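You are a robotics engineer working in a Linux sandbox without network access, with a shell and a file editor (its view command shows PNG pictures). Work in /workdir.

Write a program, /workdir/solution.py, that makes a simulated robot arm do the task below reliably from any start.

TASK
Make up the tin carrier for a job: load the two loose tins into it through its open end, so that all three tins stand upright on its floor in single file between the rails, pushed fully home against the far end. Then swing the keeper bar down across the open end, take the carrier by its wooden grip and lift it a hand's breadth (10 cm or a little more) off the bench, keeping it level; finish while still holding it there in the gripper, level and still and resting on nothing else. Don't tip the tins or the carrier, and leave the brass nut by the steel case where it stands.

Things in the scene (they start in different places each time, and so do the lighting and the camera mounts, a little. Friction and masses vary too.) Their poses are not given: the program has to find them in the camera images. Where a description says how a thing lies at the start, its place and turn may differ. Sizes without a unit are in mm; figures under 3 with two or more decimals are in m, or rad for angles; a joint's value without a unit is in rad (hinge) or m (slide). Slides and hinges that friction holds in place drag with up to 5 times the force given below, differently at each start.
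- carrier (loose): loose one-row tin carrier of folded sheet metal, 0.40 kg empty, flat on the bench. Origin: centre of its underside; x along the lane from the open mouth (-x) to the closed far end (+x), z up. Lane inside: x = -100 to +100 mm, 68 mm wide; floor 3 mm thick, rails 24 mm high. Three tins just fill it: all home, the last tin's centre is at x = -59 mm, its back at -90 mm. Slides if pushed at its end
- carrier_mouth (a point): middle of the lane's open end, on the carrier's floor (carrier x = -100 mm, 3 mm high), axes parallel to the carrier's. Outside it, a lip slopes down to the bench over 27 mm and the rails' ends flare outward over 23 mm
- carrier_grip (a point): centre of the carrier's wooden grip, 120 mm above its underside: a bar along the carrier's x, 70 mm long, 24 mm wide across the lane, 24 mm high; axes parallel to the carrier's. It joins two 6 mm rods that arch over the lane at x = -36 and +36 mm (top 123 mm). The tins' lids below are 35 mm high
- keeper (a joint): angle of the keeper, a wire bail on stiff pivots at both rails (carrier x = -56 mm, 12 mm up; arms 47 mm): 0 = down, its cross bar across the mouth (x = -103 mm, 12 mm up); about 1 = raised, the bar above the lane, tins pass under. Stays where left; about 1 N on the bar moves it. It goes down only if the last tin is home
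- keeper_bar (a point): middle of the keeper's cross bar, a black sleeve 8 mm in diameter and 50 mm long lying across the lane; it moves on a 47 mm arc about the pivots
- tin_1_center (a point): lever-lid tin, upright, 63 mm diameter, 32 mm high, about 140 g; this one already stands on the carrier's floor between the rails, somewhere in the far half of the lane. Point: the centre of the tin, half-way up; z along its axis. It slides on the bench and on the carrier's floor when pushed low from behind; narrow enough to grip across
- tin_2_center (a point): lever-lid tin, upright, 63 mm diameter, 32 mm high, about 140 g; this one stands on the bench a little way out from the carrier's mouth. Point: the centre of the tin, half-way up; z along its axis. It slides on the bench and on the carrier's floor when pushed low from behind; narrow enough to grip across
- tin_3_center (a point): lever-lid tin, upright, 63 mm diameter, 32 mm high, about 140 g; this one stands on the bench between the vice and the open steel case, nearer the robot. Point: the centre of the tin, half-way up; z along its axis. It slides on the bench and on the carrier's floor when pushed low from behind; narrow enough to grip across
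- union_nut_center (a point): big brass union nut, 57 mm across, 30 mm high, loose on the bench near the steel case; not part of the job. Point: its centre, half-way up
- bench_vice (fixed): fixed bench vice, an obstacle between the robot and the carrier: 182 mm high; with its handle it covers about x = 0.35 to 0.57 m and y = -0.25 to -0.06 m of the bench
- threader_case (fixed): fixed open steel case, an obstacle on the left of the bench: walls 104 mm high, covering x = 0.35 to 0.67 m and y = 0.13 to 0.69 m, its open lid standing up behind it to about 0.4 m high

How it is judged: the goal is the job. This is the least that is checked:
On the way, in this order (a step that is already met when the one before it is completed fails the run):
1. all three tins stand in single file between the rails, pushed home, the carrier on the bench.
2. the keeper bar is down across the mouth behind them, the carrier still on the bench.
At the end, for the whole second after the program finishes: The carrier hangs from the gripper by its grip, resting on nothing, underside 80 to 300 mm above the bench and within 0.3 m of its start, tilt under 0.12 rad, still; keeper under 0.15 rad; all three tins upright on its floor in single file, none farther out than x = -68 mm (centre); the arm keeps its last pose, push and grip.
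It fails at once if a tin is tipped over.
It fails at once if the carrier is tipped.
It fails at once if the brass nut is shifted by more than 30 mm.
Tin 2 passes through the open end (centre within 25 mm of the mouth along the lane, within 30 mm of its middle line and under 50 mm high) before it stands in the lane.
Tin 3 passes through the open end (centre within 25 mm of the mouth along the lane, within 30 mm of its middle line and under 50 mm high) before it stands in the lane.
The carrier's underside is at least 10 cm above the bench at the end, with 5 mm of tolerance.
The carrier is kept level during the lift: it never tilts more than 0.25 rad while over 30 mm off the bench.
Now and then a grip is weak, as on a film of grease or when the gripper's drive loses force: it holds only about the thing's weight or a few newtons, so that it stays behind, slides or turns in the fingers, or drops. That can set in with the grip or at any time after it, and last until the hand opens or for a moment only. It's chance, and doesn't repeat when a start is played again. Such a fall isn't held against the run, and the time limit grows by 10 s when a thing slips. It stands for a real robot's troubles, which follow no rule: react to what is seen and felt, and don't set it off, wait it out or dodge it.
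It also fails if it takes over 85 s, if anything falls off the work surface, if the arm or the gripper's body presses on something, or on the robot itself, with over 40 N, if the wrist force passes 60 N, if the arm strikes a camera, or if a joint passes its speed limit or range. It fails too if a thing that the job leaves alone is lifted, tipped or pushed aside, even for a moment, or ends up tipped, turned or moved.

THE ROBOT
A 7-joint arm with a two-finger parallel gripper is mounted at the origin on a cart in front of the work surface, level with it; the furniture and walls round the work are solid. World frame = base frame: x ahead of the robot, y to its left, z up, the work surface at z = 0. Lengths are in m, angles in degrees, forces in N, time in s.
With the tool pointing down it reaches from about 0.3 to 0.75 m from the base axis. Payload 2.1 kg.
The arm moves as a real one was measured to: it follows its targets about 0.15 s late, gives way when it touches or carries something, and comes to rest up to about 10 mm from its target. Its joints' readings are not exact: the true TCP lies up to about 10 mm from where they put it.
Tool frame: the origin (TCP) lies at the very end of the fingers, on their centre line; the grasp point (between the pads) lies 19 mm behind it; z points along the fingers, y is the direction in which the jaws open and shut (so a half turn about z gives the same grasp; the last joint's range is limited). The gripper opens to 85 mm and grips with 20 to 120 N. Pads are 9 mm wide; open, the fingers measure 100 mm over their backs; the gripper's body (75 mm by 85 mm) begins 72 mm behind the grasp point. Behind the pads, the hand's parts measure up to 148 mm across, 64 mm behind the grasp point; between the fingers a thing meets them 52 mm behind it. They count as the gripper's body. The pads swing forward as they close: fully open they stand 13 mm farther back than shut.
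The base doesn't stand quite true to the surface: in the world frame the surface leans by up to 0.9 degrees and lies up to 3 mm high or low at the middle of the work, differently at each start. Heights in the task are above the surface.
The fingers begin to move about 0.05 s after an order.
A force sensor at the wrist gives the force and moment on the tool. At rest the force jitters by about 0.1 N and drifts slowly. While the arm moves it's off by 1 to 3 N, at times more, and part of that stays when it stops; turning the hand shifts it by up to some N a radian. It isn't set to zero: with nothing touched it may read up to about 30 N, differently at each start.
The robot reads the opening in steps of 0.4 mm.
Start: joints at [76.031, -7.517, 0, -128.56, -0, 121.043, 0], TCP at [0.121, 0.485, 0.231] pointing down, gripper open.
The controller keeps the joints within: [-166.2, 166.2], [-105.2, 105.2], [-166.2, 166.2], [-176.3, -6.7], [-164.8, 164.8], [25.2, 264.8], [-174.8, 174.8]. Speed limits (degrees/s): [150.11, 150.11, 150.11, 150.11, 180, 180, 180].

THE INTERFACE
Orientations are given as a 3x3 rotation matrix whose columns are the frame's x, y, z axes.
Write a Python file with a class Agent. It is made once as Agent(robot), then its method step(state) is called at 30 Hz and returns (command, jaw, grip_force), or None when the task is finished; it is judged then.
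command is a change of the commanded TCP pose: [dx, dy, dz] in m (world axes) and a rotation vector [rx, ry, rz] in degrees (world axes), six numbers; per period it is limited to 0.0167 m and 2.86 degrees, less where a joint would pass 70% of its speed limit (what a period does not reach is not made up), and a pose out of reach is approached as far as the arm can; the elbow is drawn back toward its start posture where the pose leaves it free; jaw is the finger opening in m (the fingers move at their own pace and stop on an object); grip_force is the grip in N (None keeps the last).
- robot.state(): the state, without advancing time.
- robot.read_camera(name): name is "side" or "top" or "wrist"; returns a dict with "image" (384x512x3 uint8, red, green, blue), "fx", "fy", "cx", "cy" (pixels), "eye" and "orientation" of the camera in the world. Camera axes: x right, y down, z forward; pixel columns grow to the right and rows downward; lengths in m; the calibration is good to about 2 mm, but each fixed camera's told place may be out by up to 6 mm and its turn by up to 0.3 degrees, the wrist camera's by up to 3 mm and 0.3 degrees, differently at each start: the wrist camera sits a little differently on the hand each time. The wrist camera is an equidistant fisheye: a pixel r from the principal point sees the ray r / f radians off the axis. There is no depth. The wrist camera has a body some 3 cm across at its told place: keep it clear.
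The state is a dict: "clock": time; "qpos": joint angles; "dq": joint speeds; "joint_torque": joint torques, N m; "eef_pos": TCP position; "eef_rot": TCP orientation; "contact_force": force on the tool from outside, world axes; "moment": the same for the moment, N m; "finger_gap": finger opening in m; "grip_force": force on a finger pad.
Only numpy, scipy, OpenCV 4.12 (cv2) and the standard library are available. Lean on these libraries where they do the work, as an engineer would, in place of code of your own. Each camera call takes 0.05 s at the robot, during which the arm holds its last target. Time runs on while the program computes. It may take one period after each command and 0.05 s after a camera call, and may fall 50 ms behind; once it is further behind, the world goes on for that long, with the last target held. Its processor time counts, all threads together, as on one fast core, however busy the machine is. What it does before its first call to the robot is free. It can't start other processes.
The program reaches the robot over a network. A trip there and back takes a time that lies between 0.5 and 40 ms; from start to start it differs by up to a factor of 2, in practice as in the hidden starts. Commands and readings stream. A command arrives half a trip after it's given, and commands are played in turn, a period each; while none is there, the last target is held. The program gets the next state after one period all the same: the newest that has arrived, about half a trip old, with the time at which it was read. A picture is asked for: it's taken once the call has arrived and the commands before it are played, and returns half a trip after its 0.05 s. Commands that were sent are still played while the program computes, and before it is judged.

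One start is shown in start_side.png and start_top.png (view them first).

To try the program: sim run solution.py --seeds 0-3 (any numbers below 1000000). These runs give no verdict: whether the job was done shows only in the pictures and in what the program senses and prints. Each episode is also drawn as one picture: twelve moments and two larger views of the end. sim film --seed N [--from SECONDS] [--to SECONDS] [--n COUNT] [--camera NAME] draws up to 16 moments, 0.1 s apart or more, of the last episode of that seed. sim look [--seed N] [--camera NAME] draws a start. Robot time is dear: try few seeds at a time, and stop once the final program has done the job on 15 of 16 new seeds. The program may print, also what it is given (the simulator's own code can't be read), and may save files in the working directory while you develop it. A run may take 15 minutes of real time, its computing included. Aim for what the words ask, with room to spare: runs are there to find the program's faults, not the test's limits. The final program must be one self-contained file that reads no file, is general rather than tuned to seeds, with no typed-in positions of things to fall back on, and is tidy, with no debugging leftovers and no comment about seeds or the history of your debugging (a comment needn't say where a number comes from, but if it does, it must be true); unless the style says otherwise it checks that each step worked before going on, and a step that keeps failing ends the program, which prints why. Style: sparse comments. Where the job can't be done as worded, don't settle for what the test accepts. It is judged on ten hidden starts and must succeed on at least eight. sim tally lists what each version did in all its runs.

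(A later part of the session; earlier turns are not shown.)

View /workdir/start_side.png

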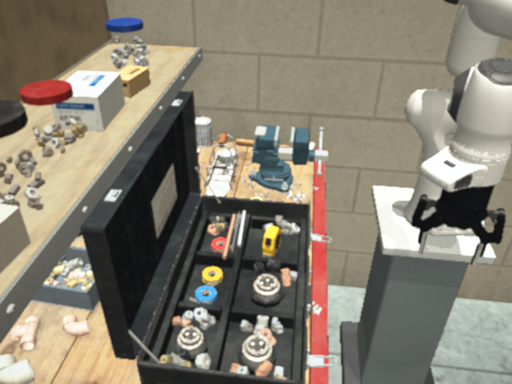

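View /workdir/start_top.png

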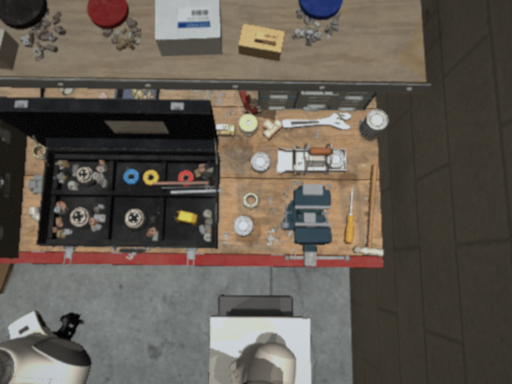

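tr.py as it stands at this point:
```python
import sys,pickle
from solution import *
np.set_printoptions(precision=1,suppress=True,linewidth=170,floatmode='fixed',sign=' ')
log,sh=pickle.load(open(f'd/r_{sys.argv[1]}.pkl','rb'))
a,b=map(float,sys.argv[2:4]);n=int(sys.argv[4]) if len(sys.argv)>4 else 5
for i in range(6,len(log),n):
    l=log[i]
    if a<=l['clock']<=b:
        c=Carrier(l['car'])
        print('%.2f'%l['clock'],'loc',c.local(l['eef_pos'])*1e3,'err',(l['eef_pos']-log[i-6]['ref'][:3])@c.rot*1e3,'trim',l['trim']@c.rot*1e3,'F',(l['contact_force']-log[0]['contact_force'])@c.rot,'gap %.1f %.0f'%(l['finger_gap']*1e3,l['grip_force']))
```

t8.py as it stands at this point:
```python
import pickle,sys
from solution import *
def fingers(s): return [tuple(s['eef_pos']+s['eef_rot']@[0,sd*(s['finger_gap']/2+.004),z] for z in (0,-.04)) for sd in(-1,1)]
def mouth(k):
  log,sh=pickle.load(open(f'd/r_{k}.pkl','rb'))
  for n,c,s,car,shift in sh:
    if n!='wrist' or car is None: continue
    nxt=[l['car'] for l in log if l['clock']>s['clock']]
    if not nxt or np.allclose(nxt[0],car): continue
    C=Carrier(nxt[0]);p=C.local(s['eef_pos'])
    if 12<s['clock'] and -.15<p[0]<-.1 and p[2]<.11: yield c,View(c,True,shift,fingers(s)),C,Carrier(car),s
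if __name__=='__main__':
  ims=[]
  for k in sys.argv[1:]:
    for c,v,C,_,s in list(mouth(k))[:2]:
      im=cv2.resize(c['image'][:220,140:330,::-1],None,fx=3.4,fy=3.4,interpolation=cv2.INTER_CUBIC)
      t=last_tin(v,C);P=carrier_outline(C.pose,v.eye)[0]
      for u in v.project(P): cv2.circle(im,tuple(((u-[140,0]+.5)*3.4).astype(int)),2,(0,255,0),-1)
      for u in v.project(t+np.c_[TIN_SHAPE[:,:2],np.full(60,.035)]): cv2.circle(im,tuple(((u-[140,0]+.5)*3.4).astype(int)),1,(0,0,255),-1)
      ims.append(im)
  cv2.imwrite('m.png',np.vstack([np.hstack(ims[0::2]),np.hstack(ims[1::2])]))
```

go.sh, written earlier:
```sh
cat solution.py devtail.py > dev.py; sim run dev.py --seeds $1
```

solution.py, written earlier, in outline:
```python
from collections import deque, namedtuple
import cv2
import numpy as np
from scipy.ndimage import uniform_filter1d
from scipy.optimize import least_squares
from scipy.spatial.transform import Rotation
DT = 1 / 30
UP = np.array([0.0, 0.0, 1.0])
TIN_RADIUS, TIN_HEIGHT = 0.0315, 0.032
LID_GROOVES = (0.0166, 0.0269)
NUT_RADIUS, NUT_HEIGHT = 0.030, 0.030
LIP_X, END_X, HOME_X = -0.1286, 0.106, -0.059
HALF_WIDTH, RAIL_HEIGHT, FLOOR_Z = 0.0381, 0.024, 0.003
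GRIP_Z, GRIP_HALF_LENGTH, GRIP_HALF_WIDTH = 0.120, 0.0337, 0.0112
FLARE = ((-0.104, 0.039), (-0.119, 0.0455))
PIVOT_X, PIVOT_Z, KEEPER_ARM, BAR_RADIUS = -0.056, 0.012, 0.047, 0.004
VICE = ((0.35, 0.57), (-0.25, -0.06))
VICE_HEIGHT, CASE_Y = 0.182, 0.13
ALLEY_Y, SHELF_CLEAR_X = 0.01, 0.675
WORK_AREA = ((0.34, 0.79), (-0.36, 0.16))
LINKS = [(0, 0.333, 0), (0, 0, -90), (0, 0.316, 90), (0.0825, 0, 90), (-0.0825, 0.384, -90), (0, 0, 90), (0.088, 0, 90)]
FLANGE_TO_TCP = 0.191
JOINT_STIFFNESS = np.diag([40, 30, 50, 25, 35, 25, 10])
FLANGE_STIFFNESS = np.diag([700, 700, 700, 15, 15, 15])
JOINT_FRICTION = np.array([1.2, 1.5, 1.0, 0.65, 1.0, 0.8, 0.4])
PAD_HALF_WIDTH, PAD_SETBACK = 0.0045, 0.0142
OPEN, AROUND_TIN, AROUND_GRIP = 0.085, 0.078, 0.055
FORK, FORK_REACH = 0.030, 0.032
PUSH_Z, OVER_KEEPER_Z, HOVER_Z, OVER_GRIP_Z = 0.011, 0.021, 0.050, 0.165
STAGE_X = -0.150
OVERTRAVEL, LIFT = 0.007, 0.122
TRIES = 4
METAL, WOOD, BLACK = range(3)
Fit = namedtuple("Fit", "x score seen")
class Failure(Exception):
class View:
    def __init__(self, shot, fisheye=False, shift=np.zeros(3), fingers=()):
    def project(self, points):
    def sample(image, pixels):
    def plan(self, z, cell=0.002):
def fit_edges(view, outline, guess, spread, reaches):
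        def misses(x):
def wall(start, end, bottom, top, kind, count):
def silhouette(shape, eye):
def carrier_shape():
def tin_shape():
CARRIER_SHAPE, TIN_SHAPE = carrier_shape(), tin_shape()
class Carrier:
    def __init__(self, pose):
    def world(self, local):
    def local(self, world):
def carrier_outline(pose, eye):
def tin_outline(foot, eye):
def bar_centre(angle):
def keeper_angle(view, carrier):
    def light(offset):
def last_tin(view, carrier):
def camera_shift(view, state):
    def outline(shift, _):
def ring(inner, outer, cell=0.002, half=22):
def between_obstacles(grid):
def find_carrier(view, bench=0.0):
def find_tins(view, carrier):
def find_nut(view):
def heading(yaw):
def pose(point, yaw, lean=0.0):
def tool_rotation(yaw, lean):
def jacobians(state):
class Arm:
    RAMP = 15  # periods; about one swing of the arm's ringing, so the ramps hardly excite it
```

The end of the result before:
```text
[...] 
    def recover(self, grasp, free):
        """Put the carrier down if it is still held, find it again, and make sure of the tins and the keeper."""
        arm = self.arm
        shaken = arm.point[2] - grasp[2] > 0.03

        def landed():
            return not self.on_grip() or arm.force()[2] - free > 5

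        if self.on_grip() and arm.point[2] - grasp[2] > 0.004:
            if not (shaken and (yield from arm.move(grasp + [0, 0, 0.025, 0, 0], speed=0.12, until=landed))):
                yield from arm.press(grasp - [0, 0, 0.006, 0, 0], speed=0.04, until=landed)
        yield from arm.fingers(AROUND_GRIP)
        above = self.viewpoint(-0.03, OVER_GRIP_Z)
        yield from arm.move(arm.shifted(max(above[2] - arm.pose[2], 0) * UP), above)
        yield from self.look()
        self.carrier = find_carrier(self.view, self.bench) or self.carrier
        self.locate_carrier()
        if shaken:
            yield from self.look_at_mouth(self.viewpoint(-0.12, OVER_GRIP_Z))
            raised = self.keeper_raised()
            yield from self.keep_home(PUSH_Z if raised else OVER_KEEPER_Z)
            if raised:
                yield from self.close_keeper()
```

```bash
cd /workdir; cat > t12.py <<'E'
from solution import *
import pickle,glob,os
for f in sorted(glob.glob('d/top_*'),key=os.path.getmtime):
    v=View(pickle.load(open(f,'rb')));c=find_carrier(v);n=find_nut(v);T=sorted(find_tins(v,c),key=lambda t:abs(c.local(t)[1]));o=np.array([.005,-.008,0])
    t=T[1]+o;g=grasp_pose(t,n+o,c.yaw);side=heading(g[3]+np.pi/2);a=abs(side[1])
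    print(len(T),'turn %.1f lean %.2f dist %.0f nut %.0f case %.0f'%(g[3]-c.yaw,g[4],1e3*np.linalg.norm((T[1]-n)[:2]),1e3*(min(np.linalg.norm((t+s*.045*side-n-o)[:2]) for s in(-1,1))-.038),1e3*(CASE_Y-t[1]+.08*g[4]-max(.04,.074*a+.018*np.sqrt(1-a*a)))))
E
python3 t12.py; sim run solution.py --seeds 200-207 | grep -v picture
```

```text
2 turn 0.0 lean -0.13 dist 105 nut 53 case 98
2 turn 0.0 lean -0.04 dist 101 nut 24 case 62
2 turn -0.3 lean 0.05 dist 84 nut 21 case 45
2 turn 0.0 lean 0.13 dist 88 nut 47 case 33
2 turn 0.0 lean 0.06 dist 100 nut 21 case 44
2 turn 0.0 lean -0.13 dist 99 nut 64 case 84
2 turn 0.0 lean -0.13 dist 102 nut 51 case 87
2 turn 0.0 lean -0.03 dist 87 nut 18 case 61
2 turn -0.2 lean -0.03 dist 89 nut 22 case 61
2 turn 0.0 lean -0.13 dist 129 nut 73 case 93
2 turn 0.0 lean -0.13 dist 93 nut 48 case 76
2 turn -0.5 lean 0.17 dist 88 nut 16 case 22
2 turn 0.0 lean -0.11 dist 85 nut 44 case 74
2 turn 0.0 lean -0.13 dist 81 nut 50 case 76
2 turn 0.0 lean -0.04 dist 69 nut 42 case 62
2 turn 0.0 lean -0.10 dist 89 nut 24 case 72
2 turn 0.0 lean -0.03 dist 93 nut 21 case 60
2 turn 0.0 lean -0.03 dist 130 nut 49 case 60
2 turn 0.0 lean -0.08 dist 121 nut 41 case 69
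2 turn 0.0 lean -0.13 dist 87 nut 52 case 80
seed 200: ran (50.26 s)
  peaks (forces smoothed over 0.04 s; joint_speed as a share of its limit): {'wrist_N': 15.74, 'joint_speed': 0.46}
  printed:
     14.0 s  tin in the lane, at x = -66 mm
     33.7 s  three tins home, at x = -59 mm
     40.3 s  keeper down
     48.8 s  holding the carrier 124 mm above the bench
seed 201: ran (50.18 s)
  peaks (forces smoothed over 0.04 s; joint_speed as a share of its limit): {'wrist_N': 12.98, 'joint_speed': 0.45}
  printed:
     13.2 s  tin in the lane, at x = -67 mm
     33.2 s  three tins home, at x = -60 mm
     40.2 s  keeper down
     48.8 s  holding the carrier 123 mm above the bench
seed 202: ran (53.85 s, 0.05 s of it while the program computed)
  peaks (forces smoothed over 0.04 s; joint_speed as a share of its limit): {'wrist_N': 14.4, 'joint_speed': 0.46}
  printed:
     13.7 s  tin in the lane, at x = -66 mm
     31.9 s  three tins home, at x = -60 mm
     38.5 s  keeper down
     43.0 s  the carrier slipped
     52.5 s  holding the carrier 123 mm above the bench
seed 203: ran (49.64 s)
  peaks (forces smoothed over 0.04 s; joint_speed as a share of its limit): {'wrist_N': 13.65, 'joint_speed': 0.46}
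  printed:
     13.4 s  tin in the lane, at x = -65 mm
     32.9 s  three tins home, at x = -59 mm
     39.6 s  keeper down
     48.2 s  holding the carrier 122 mm above the bench
seed 204: ran (49.18 s)
  peaks (forces smoothed over 0.04 s; joint_speed as a share of its limit): {'wrist_N': 12.97, 'joint_speed': 0.46}
  printed:
     13.2 s  tin in the lane, at x = -66 mm
     32.3 s  three tins home, at x = -60 mm
     39.2 s  keeper down
     47.8 s  holding the carrier 124 mm above the bench
seed 205: ran (51.26 s)
  peaks (forces smoothed over 0.04 s; joint_speed as a share of its limit): {'wrist_N': 14.04, 'joint_speed': 0.45}
  printed:
     13.8 s  tin in the lane, at x = -67 mm
     34.5 s  three tins home, at x = -59 mm
     41.3 s  keeper down
     49.9 s  holding the carrier 121 mm above the bench
seed 206: ran (53.89 s)
  peaks (forces smoothed over 0.04 s; joint_speed as a share of its limit): {'wrist_N': 15.14, 'joint_speed': 0.46}
  printed:
     13.3 s  tin in the lane, at x = -66 mm
     31.8 s  three tins home, at x = -59 mm
     38.7 s  keeper down
     43.1 s  the carrier slipped
     52.5 s  holding the carrier 122 mm above the bench
seed 207: ran (53.3 s)
  peaks (forces smoothed over 0.04 s; joint_speed as a share of its limit): {'wrist_N': 13.65, 'joint_speed': 0.46}
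  printed:
     13.2 s  tin in the lane, at x = -67 mm
     31.7 s  three tins home, at x = -59 mm
     38.1 s  keeper down
     42.6 s  the carrier slipped
     51.9 s  holding the carrier 122 mm above the bench
8 run
```

```bash
cd /workdir; cp pics/film_*_202.png keep202.png; sh go.sh 202,207 | grep -v picture | tee o.txt | grep -E "seed|slip|held|holding|log"; for k in $(grep -oP "log \K\d+" o.txt); do python3 tr.py $k 41.8 43.6 2; echo; done
```

```text
seed 202: ran (48.48 s)
       held 0.005 0.004 7.7
       held 0.0047 0.007 8.1
       held 0.0048 0.006 8.1
     47.1 s  holding the carrier 118 mm above the bench
    log 5729 shift [ 0.0005 -0.0011  0.0004]
seed 207: ran (55.88 s)
     19.3 s  the tin slipped from the fingers
       held 0.0 0.007 7.4
       held 0.0003 0.008 7.5
       held 0.0004 0.007 7.7
     54.5 s  holding the carrier 122 mm above the bench
    log 671 shift [0.0011 0.0032 0.0024]
41.85 loc [  1.0   0.8  98.0] err [ 1.0  0.8 -1.7] trim [-0.3  2.6  1.7] F [-0.5 -0.1 -0.6] gap 55.1 0
41.92 loc [  0.9   1.0  97.2] err [ 0.9  1.0 -1.3] trim [-0.4  2.5  1.8] F [-0.2 -0.2 -0.4] gap 55.1 0
41.98 loc [  0.8   1.2  97.1] err [ 0.8  1.2 -0.9] trim [-0.4  2.4  1.9] F [-0.1 -0.1  0.1] gap 55.1 0
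42.05 loc [  0.7   1.4  97.1] err [ 0.7  1.4 -0.9] trim [-0.4  2.4  1.9] F [-0.1 -0.2 -0.0] gap 55.1 0
42.12 loc [  0.6   1.5  97.2] err [ 0.6  1.5 -0.8] trim [-0.4  2.4  1.9] F [-0.2 -0.1 -0.3] gap 48.9 0
42.18 loc [  0.5   1.6  97.2] err [ 0.5  1.6 -0.8] trim [-0.4  2.4  1.9] F [-0.1 -0.2 -0.2] gap 39.3 0
42.25 loc [  0.5   1.6  97.2] err [ 0.5  1.6 -0.8] trim [-0.4  2.4  1.9] F [-0.2 -0.3 -0.2] gap 29.6 0
42.32 loc [  0.4   1.6  97.2] err [ 0.4  1.6 -0.8] trim [-0.4  2.4  1.9] F [-0.4 -4.0  1.9] gap 26.6 2
42.38 loc [  0.5   1.3  96.9] err [ 0.5  1.3 -1.1] trim [-0.4  2.4  1.9] F [-0.4 -3.9  2.9] gap 23.9 2
42.45 loc [  0.6   1.3  97.0] err [ 0.6  1.3 -1.0] trim [-0.4  2.4  1.9] F [-0.7 -5.5  5.2] gap 23.5 25
42.52 loc [  0.6   1.3  97.0] err [ 0.6  1.3 -1.0] trim [-0.4  2.4  1.9] F [-0.9 -4.3  3.5] gap 23.5 25
42.58 loc [  0.6   1.4  97.5] err [ 0.6  1.4 -0.5] trim [-0.4  2.4  1.9] F [ 0.1  0.3 -5.1] gap 21.2 108
42.65 loc [  0.6   1.4  97.3] err [ 0.6  1.4 -0.7] trim [-0.4  2.4  1.9] F [-0.7 -2.2  1.8] gap 21.2 109
42.72 loc [  0.6   1.4  97.2] err [ 0.6  1.4 -0.8] trim [-0.4  2.4  1.9] F [-0.2 -2.2  2.1] gap 21.2 109
42.78 loc [  0.6   1.4  97.3] err [ 0.6  1.4 -0.7] trim [-0.4  2.4  1.9] F [-0.3 -2.3  2.1] gap 21.2 109
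42.85 loc [  0.6   1.4  97.3] err [ 0.6  1.4 -0.7] trim [-0.4  2.4  1.9] F [-0.3 -2.4  2.1] gap 21.2 109
43.00 loc [  0.6   1.5  97.3] err [ 0.6  1.5 -0.7] trim [-0.5  2.3  1.9] F [-0.3 -2.4  2.1] gap 21.2 109
43.07 loc [  0.6   1.4  97.2] err [ 0.6  1.4 -0.8] trim [-0.6  2.1  2.0] F [-0.2 -2.3  2.1] gap 21.2 109
43.13 loc [  0.6   1.5  97.3] err [ 0.6  1.5 -0.7] trim [-0.6  2.0  2.1] F [-0.3 -2.3  2.1] gap 21.2 109
43.20 loc [  0.6   1.4  97.3] err [ 0.6  1.4 -0.9] trim [-0.7  1.8  2.2] F [-0.1 -2.1  1.0] gap 21.2 109
43.27 loc [  0.6   1.5  97.4] err [ 0.6  1.5 -1.8] trim [-0.7  1.7  2.3] F [ 0.3 -0.9 -3.1] gap 21.2 109
43.33 loc [  0.6   1.5  97.5] err [ 0.6  1.5 -3.5] trim [-0.8  1.5  2.6] F [ 0.6 -0.3 -5.5] gap 21.2 109
43.40 loc [  0.6   1.6  97.6] err [ 0.6  1.6 -6.0] trim [-0.9  1.4  2.9] F [ 0.4  0.3 -7.6] gap 21.2 108
43.47 loc [  0.2   1.3  97.9] err [ 0.2  1.3 -8.9] trim [-0.9  1.2  3.2] F [-0.0 -0.2 -8.8] gap 21.2 108
43.53 loc [-0.4  0.8 99.0] err [ -0.4   0.8 -11.0] trim [-0.9  1.1  3.5] F [-0.6 -0.6 -9.1] gap 21.2 108
43.60 loc [ -0.7   0.6 101.7] err [ -0.7   0.6 -11.5] trim [-0.8  1.1  3.8] F [-0.3 -0.4 -9.3] gap 21.2 108

41.80 loc [-78.6   0.8  55.0] err [-0.3  0.8  2.3] trim [-0.7  1.3  0.6] F [-0.5 -2.8  6.5] gap -0.0 3
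41.87 loc [-78.6   0.8  55.0] err [-0.3  0.8  3.1] trim [-0.6  1.3  0.3] F [-0.4 -2.9  6.6] gap -0.0 3
41.93 loc [-78.6   0.8  55.0] err [-0.3  0.8  3.0] trim [-0.6  1.2  0.0] F [-0.2 -2.8  6.2] gap -0.0 3
42.00 loc [-78.7   0.8  55.0] err [-0.2  0.8  2.9] trim [-0.6  1.1 -0.3] F [ 0.2 -2.8  6.7] gap -0.0 3
42.07 loc [-78.7   0.7  55.0] err [ 0.2  0.7  3.0] trim [-0.6  1.0 -0.6] F [ 0.6 -2.6  7.1] gap -0.0 3
42.13 loc [-79.0   0.7  54.8] err [ 0.6  0.7  3.2] trim [-0.6  1.0 -0.9] F [ 1.2 -1.8  6.3] gap -0.0 3
42.20 loc [-79.8   0.6  54.5] err [ 0.8  0.6  3.3] trim [-0.7  0.9 -1.2] F [ 1.9 -1.5  5.7] gap -0.0 3
42.27 loc [-81.1   0.6  53.7] err [ 0.6  0.6  3.2] trim [-0.8  0.8 -1.5] F [ 1.7 -1.3  5.6] gap -0.0 3
42.33 loc [-82.9   0.6  52.6] err [ 0.2  0.6  3.0] trim [-0.8  0.8 -1.8] F [ 1.5 -0.5  4.6] gap -0.0 2
42.40 loc [-84.9   0.5  51.1] err [-0.3  0.5  2.8] trim [-0.8  0.7 -2.0] F [ 1.8 -0.4  4.0] gap -0.0 2
42.47 loc [-87.1   0.5  49.4] err [-0.7  0.5  2.6] trim [-0.7  0.7 -2.3] F [ 1.4 -0.6  4.4] gap -0.0 2
42.53 loc [-89.3   0.5  47.4] err [-1.3  0.5  2.2] trim [-0.6  0.6 -2.5] F [ 1.7 -1.2  4.3] gap -0.0 2
42.60 loc [-91.5   0.5  45.3] err [-1.9  0.5  1.8] trim [-0.5  0.6 -2.7] F [ 1.4 -0.5  4.2] gap -0.0 2
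42.67 loc [-93.4   0.5  43.1] err [-2.3  0.5  1.3] trim [-0.2  0.5 -2.9] F [ 0.6 -1.0  4.2] gap -0.0 2
42.73 loc [-95.2   0.5  41.0] err [-2.6  0.5  1.0] trim [ 0.0  0.5 -3.0] F [ 0.0 -0.8  4.2] gap -0.0 2
42.80 loc [-96.6   0.5  38.9] err [-2.7  0.5  0.8] trim [ 0.3  0.4 -3.1] F [-0.4 -0.8  4.0] gap -0.0 2
42.87 loc [-97.9   0.5  36.9] err [-2.8  0.5  0.8] trim [ 0.6  0.4 -3.1] F [ 0.1 -0.5  4.4] gap -0.0 2
42.93 loc [-99.1   0.5  34.9] err [-2.8  0.5  0.8] trim [ 0.8  0.3 -3.2] F [ 0.2 -0.8  4.3] gap -0.0 2
43.00 loc [-100.2    0.5   32.9] err [-2.8  0.5  0.8] trim [ 1.1  0.3 -3.3] F [-0.6 -0.3  4.3] gap -0.0 2
43.07 loc [-101.2    0.5   30.7] err [-2.8  0.5  0.8] trim [ 1.4  0.2 -3.4] F [-1.2 -0.3  4.5] gap -0.0 2
43.13 loc [-102.1    0.4   28.5] err [-2.9  0.4  0.7] trim [ 1.7  0.2 -3.4] F [-1.4 -0.6  4.3] gap -0.0 2
43.20 loc [-102.9    0.4   26.2] err [-2.9  0.4  0.6] trim [ 2.0  0.2 -3.5] F [-1.5 -0.5  4.4] gap -0.0 2
43.27 loc [-103.6    0.4   23.8] err [-3.0  0.4  0.5] trim [ 2.3  0.1 -3.6] F [-1.4 -0.5  3.9] gap -0.0 2
43.33 loc [-104.2    0.4   21.5] err [-3.0  0.4  0.3] trim [ 2.6  0.1 -3.6] F [-1.7 -0.1  4.1] gap -0.0 2
43.40 loc [-104.6    0.4   19.3] err [-3.0  0.4  0.0] trim [ 2.9  0.0 -3.6] F [-2.2  0.3  4.3] gap -0.0 2
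43.47 loc [-104.9    0.4   17.3] err [-3.0  0.4 -0.3] trim [ 3.2 -0.0 -3.6] F [-2.1 -0.2  3.8] gap -0.0 2
43.53 loc [-105.1    0.4   15.7] err [-2.9  0.4 -0.6] trim [ 3.5 -0.1 -3.5] F [-2.4 -0.0  3.5] gap -0.0 2
43.60 loc [-105.2    0.5   14.6] err [-2.8  0.5 -0.7] trim [ 3.8 -0.1 -3.5] F [-2.8 -0.5  7.2] gap -0.0 4
```

```bash
cd /workdir; cat > t13.py <<'E'
import glob,sys
from t8 import *
np.set_printoptions(precision=1,suppress=True,floatmode='fixed',sign=' ',linewidth=200)
sp=eval(sys.argv[1]) if len(sys.argv)>1 else [0.005, 0.005, 0.01, 0.03, 0.05, 0.02]
ims=[]
for f in sorted(glob.glob('d/r_*')):
    log,sh=pickle.load(open(f,'rb'));G=[x for x in sh if x[0]=='wrist' and x[2]['grip_force']>90]
    if len(G)<4: continue
    G=G[-4:];o=[]
    for i,(n,c,s,car,shift) in enumerate(G):
        v=View(c,True,shift,fingers(s))
        if i==0: g=Carrier(car);p0,R0=s['eef_pos'],s['eef_rot']
        else:
            T=s['eef_rot']@R0.T;g=Carrier([*s['eef_pos']+T@(st.origin-p0),*Rotation.from_matrix(T@st.rot).as_euler('ZYX')])
        ft=fit_edges(v,carrier_outline,g.pose,sp,(14,6,3,3));C=Carrier(ft.x)
        if i==0: st=C
        o.append('%.2f %s p%.3f'%(ft.score,g.local(C.world(GRIP_Z*UP))*1e3-[0,0,120],ft.x[4]))
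        if '5729' in f and i<3:
            im=cv2.resize(c['image'][40:280,150:330,::-1],None,fx=3.4,fy=3.4,interpolation=cv2.INTER_CUBIC)
            for u in v.project(carrier_outline(C.pose,v.eye)[0]): cv2.circle(im,tuple(((u-[150,40]+.5)*3.4).astype(int)),2,(0,255,0),-1)
            ims.append(im)
    print(f[4:9],*o[:3],sep=' | ')
cv2.imwrite('m.png',np.hstack(ims))
E
python3 t13.py
```

View /workdir/m.png

```text
10379 | 0.75 [-5.4  1.4 -2.8] p-0.042 | 0.75 [-0.2 -0.0 -0.5] p-0.043 | 0.75 [-0.2  0.0 -0.6] p-0.037
11234 | 0.78 [-3.8  2.0 -1.7] p-0.016 | 0.77 [ 0.1  0.1  0.1] p-0.014 | 0.77 [-0.1  0.2 -0.5] p-0.013
1271. | 0.76 [-5.8  0.9 -1.7] p-0.038 | 0.76 [-0.0  0.1  0.0] p-0.037 | 0.76 [-0.0  0.1  0.2] p-0.035
1716. | 0.74 [-5.2  1.6 -3.7] p-0.031 | 0.74 [-0.3 -0.1 -0.8] p-0.032 | 0.74 [-0.4  0.0 -0.7] p-0.031
1954. | 0.78 [-3.5  1.8 -2.5] p-0.012 | 0.80 [-0.2 -0.0 -0.9] p-0.013 | 0.78 [-0.5  0.2 -2.2] p-0.019
2083. | 0.78 [-5.4  1.8 -1.7] p-0.035 | 0.76 [-0.2 -0.0 -0.8] p-0.037 | 0.80 [-0.7  0.1 -2.2] p-0.040
2896. | 0.75 [-5.4  1.6 -3.3] p-0.032 | 0.75 [-0.2  0.1 -0.4] p-0.033 | 0.76 [-0.1  0.1 -0.2] p-0.029
3696. | 0.73 [-5.5  1.3 -1.9] p-0.033 | 0.74 [-0.5  0.1 -1.7] p-0.037 | 0.77 [-0.9  0.1 -3.0] p-0.042
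4479. | 0.75 [-4.5  0.9 -2.7] p-0.026 | 0.75 [-0.5  0.0 -1.5] p-0.040 | 0.76 [-0.6  0.2 -2.4] p-0.040
5547. | 0.75 [-8.2  1.3  1.7] p-0.050 | 0.74 [-0.1 -0.1 -0.0] p-0.050 | 0.76 [-0.3  0.2 -0.7] p-0.049
5729. | 0.78 [-4.8  1.7 -1.6] p-0.035 | 0.78 [ 0.1  0.2 -5.0] p-0.032 | 0.78 [ 0.2  0.3 -4.7] p-0.030
671.p | 0.76 [-4.5  1.4 -0.9] p-0.032 | 0.80 [ 0.0 -0.0 -0.0] p-0.031 | 0.76 [-0.0  0.1 -0.3] p-0.028
8922. | 0.78 [-4.2  1.8 -2.4] p-0.027 | 0.78 [-0.1 -0.1 -0.3] p-0.027 | 0.78 [ 0.2 -0.1  0.7] p-0.020
9200. | 0.76 [-6.2  2.3 -1.1] p-0.046 | 0.76 [-0.2  0.1 -0.4] p-0.047 | 0.75 [ 0.0  0.2  0.3] p-0.043
```

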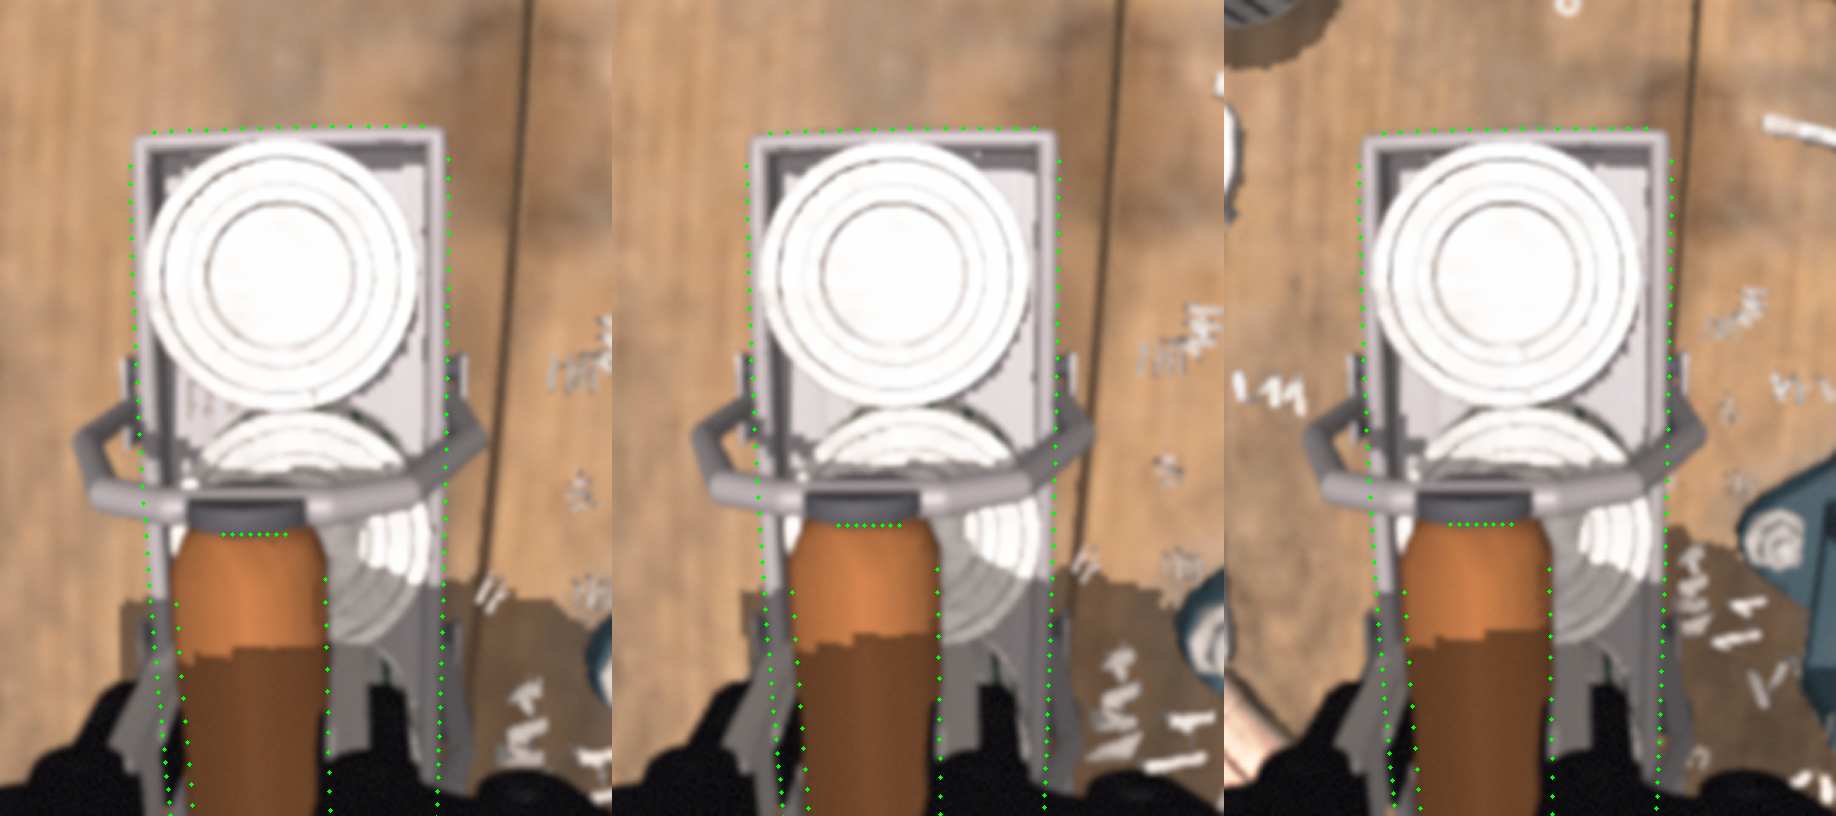

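```bash
cd /workdir; sim run solution.py --seeds 208-215 | grep -v picture; ls -t pics | grep -E "_2[01][0-9]\.png" | head -30; sim tally
```

```text
seed 208: ran (48.56 s)
  peaks (forces smoothed over 0.04 s; joint_speed as a share of its limit): {'wrist_N': 13.81, 'joint_speed': 0.46}
  printed:
     14.0 s  tin in the lane, at x = -67 mm
     32.5 s  three tins home, at x = -60 mm
     38.6 s  keeper down
     47.2 s  holding the carrier 121 mm above the bench
seed 209: ran (49.58 s)
  peaks (forces smoothed over 0.04 s; joint_speed as a share of its limit): {'wrist_N': 13.9, 'joint_speed': 0.44}
  printed:
     14.2 s  tin in the lane, at x = -66 mm
     33.3 s  three tins home, at x = -59 mm
     39.6 s  keeper down
     48.2 s  holding the carrier 122 mm above the bench
seed 210: ran (50.57 s)
  peaks (forces smoothed over 0.04 s; joint_speed as a share of its limit): {'wrist_N': 14.56, 'joint_speed': 0.46}
  printed:
     13.1 s  tin in the lane, at x = -67 mm
     34.1 s  three tins home, at x = -59 mm
     40.6 s  keeper down
     49.2 s  holding the carrier 123 mm above the bench
seed 211: ran (49.33 s)
  peaks (forces smoothed over 0.04 s; joint_speed as a share of its limit): {'wrist_N': 10.89, 'joint_speed': 0.45}
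  printed:
     13.6 s  tin in the lane, at x = -68 mm
     33.1 s  three tins home, at x = -60 mm
     39.4 s  keeper down
     47.9 s  holding the carrier 122 mm above the bench
seed 212: ran (50.65 s)
  peaks (forces smoothed over 0.04 s; joint_speed as a share of its limit): {'wrist_N': 14.39, 'joint_speed': 0.45}
  printed:
     14.0 s  tin in the lane, at x = -67 mm
     33.9 s  three tins home, at x = -59 mm
     40.6 s  keeper down
     49.2 s  holding the carrier 124 mm above the bench
seed 213: ran (49.55 s)
  peaks (forces smoothed over 0.04 s; joint_speed as a share of its limit): {'wrist_N': 14.01, 'joint_speed': 0.44}
  printed:
     13.9 s  tin in the lane, at x = -67 mm
     33.2 s  three tins home, at x = -59 mm
     39.6 s  keeper down
     48.2 s  holding the carrier 120 mm above the bench
seed 214: ran (57.62 s)
  peaks (forces smoothed over 0.04 s; joint_speed as a share of its limit): {'wrist_N': 11.99, 'joint_speed': 0.45}
  printed:
     13.6 s  tin in the lane, at x = -67 mm
     19.9 s  the tin slipped from the fingers
     40.7 s  three tins home, at x = -59 mm
     47.7 s  keeper down
     56.2 s  holding the carrier 123 mm above the bench
seed 215: ran (49.05 s)
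  peaks (forces smoothed over 0.04 s; joint_speed as a share of its limit): {'wrist_N': 14.1, 'joint_speed': 0.45}
  printed:
     13.3 s  tin in the lane, at x = -67 mm
     32.1 s  three tins home, at x = -60 mm
     39.0 s  keeper down
     47.6 s  holding the carrier 123 mm above the bench
8 run
film_57_215.png
film_57_214.png
film_57_213.png
film_57_212.png
film_57_211.png
film_57_210.png
film_57_209.png
film_57_208.png
film_49_207.png
film_49_202.png
film_47_207.png
film_47_206.png
film_47_205.png
film_47_204.png
film_47_203.png
film_47_202.png
film_47_201.png
film_47_200.png
version 1, probe0.py: 1 runs, on seeds 0; peak wrist force 0 N, highest fall 0 mm, largest shift of a thing to be left alone 0 mm
version 2, probe1.py: 3 runs, on seeds 0-2; peak wrist force 3 N, highest fall 0 mm, largest shift of a thing to be left alone 0 mm
version 3, probe2.py: 20 runs, on seeds 3-22; peak wrist force 0 N, highest fall 0 mm, largest shift of a thing to be left alone 0 mm
version 4, dev.py: 1 runs, on seeds 0; peak wrist force 14 N, highest fall 0 mm, largest shift of a thing to be left alone 0 mm
version 5, dev.py: 1 runs, on seeds 0; peak wrist force 16 N, highest fall 0 mm, largest shift of a thing to be left alone 0 mm
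version 6, dev.py: 1 runs, on seeds 1; peak wrist force 15 N, highest fall 0 mm, largest shift of a thing to be left alone 0 mm
version 7, dev.py: 4 runs, on seeds 5,10,14,17; peak wrist force 19 N, highest fall 0 mm, largest shift of a thing to be left alone 0 mm
version 8, dev.py: 6 runs, on seeds 100-105; peak wrist force 16 N, highest fall 0 mm, largest shift of a thing to be left alone 0 mm
version 9, dev_drop.py: 2 runs, on seeds 20,102; peak wrist force 14 N, highest fall 76 mm, largest shift of a thing to be left alone 0 mm
version 10, solution.py as it stands: 16 runs, on seeds 200-215; peak wrist force 16 N, highest fall 0 mm, largest shift of a thing to be left alone 0 mm
version 11, dev.py: 2 runs, on seeds 202,207; peak wrist force 14 N, highest fall 0 mm, largest shift of a thing to be left alone 0 mm
```

```bash
cd /workdir && ls pics | grep -E 'film_(47|57)_' ; python3 -c "
import cv2,glob,numpy as np
fs=sorted(glob.glob('pics/film_47_2*.png')+glob.glob('pics/film_57_2*.png'),key=lambda f:f[-7:])
print(len(fs))
ims=[]
for f in fs:
    im=cv2.imread(f)[675:]
    im=cv2.resize(im,None,fx=0.66,fy=0.66,interpolation=cv2.INTER_AREA)
    cv2.putText(im,f[-7:-4],(5,50),0,0.8,(0,255,255),2)
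    ims.append(im)
for k in range(2):
    s=ims[8*k:8*k+8]
    cv2.imwrite(f'/tmp/end{k}.png',np.vstack([np.hstack(s[i:i+2]) for i in range(0,8,2)]))
"; sim tally | tail -8
```

```text
film_47_200.png
film_47_201.png
film_47_202.png
film_47_203.png
film_47_204.png
film_47_205.png
film_47_206.png
film_47_207.png
film_57_208.png
film_57_209.png
film_57_210.png
film_57_211.png
film_57_212.png
film_57_213.png
film_57_214.png
film_57_215.png
16
version 4, dev.py: 1 runs, on seeds 0; peak wrist force 14 N, highest fall 0 mm, largest shift of a thing to be left alone 0 mm
version 5, dev.py: 1 runs, on seeds 0; peak wrist force 16 N, highest fall 0 mm, largest shift of a thing to be left alone 0 mm
version 6, dev.py: 1 runs, on seeds 1; peak wrist force 15 N, highest fall 0 mm, largest shift of a thing to be left alone 0 mm
version 7, dev.py: 4 runs, on seeds 5,10,14,17; peak wrist force 19 N, highest fall 0 mm, largest shift of a thing to be left alone 0 mm
version 8, dev.py: 6 runs, on seeds 100-105; peak wrist force 16 N, highest fall 0 mm, largest shift of a thing to be left alone 0 mm
version 9, dev_drop.py: 2 runs, on seeds 20,102; peak wrist force 14 N, highest fall 76 mm, largest shift of a thing to be left alone 0 mm
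version 10, solution.py as it stands: 16 runs, on seeds 200-215; peak wrist force 16 N, highest fall 0 mm, largest shift of a thing to be left alone 0 mm
version 11, dev.py: 2 runs, on seeds 202,207; peak wrist force 14 N, highest fall 0 mm, largest shift of a thing to be left alone 0 mm
```

View /tmp/end0.png

View /tmp/end1.png

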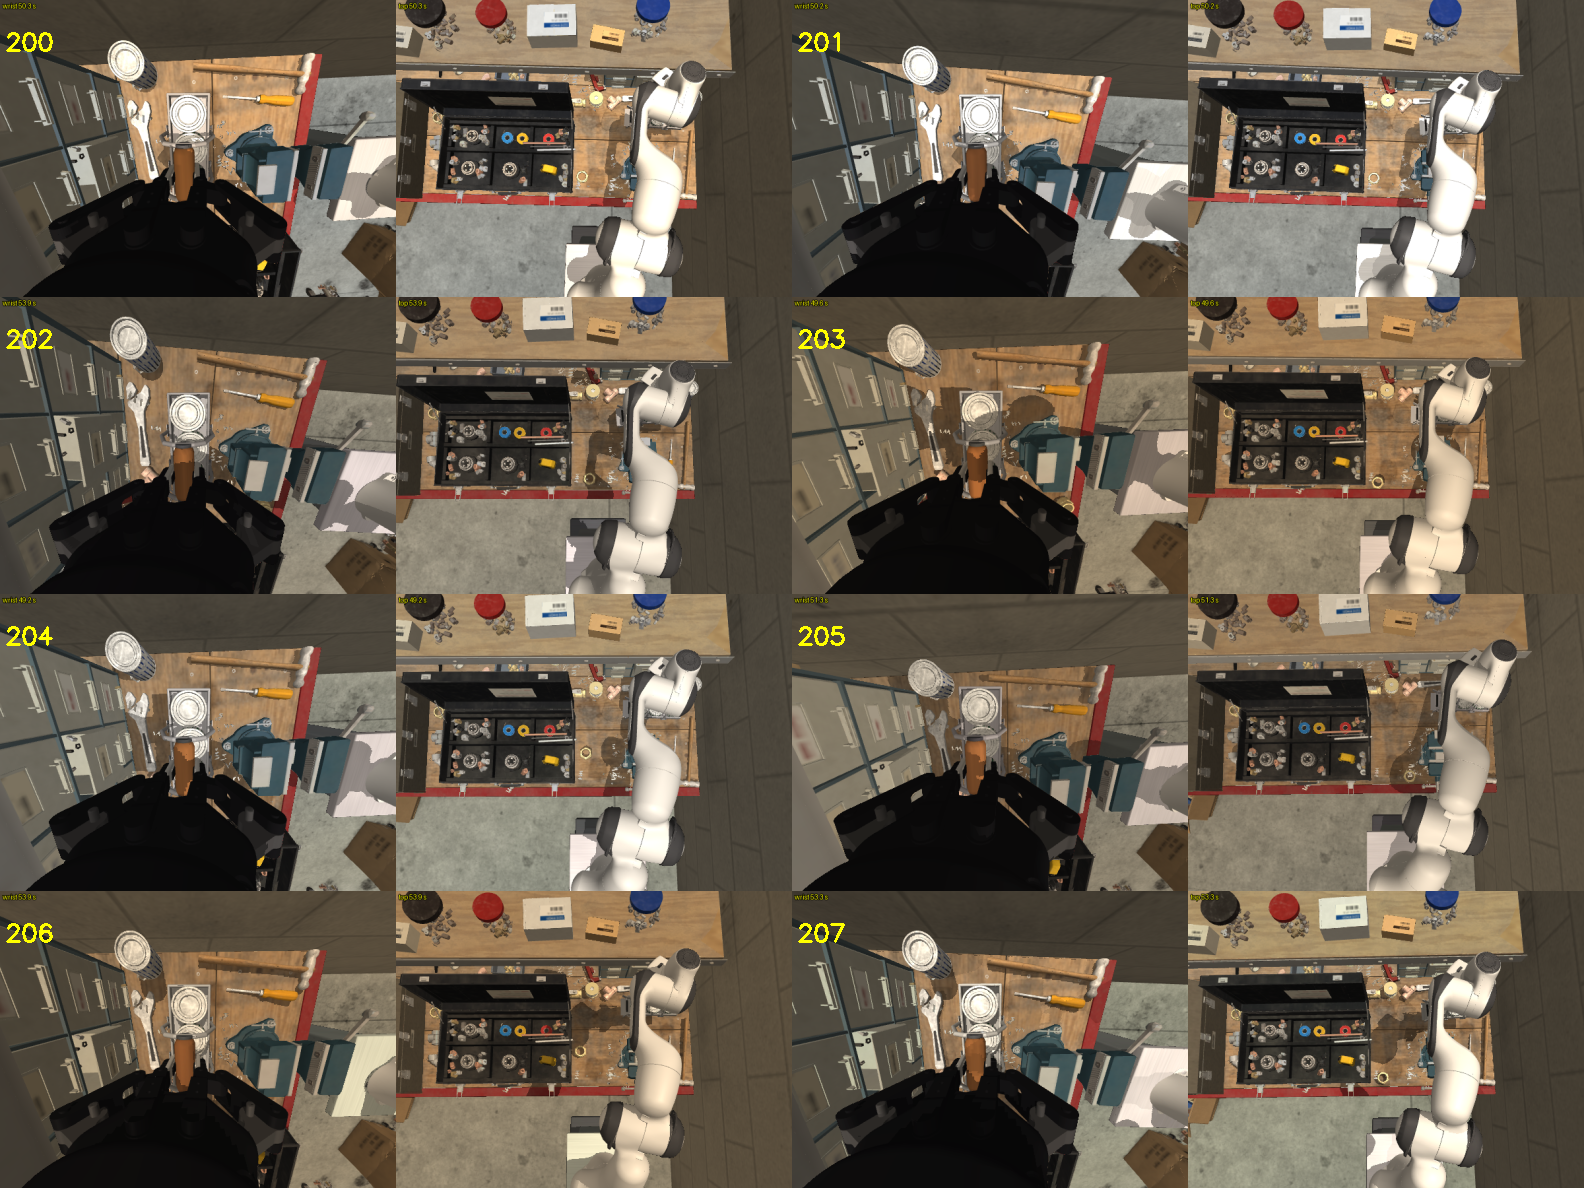

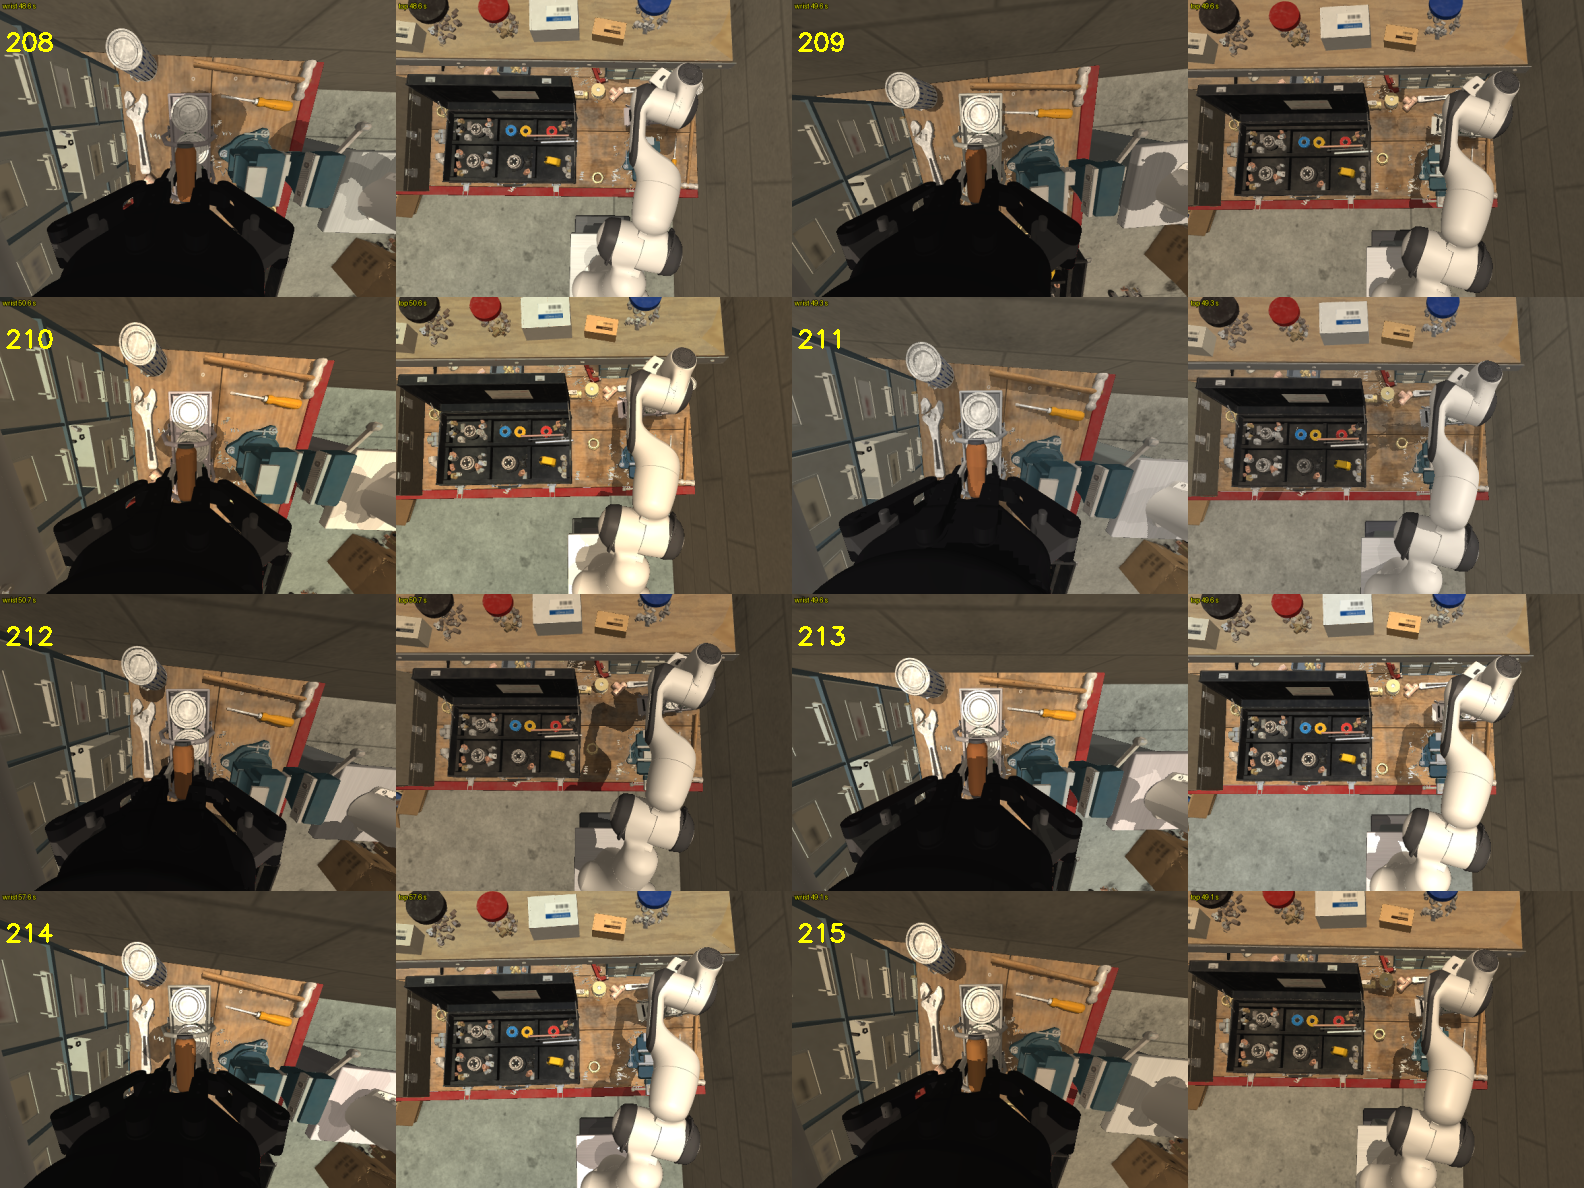

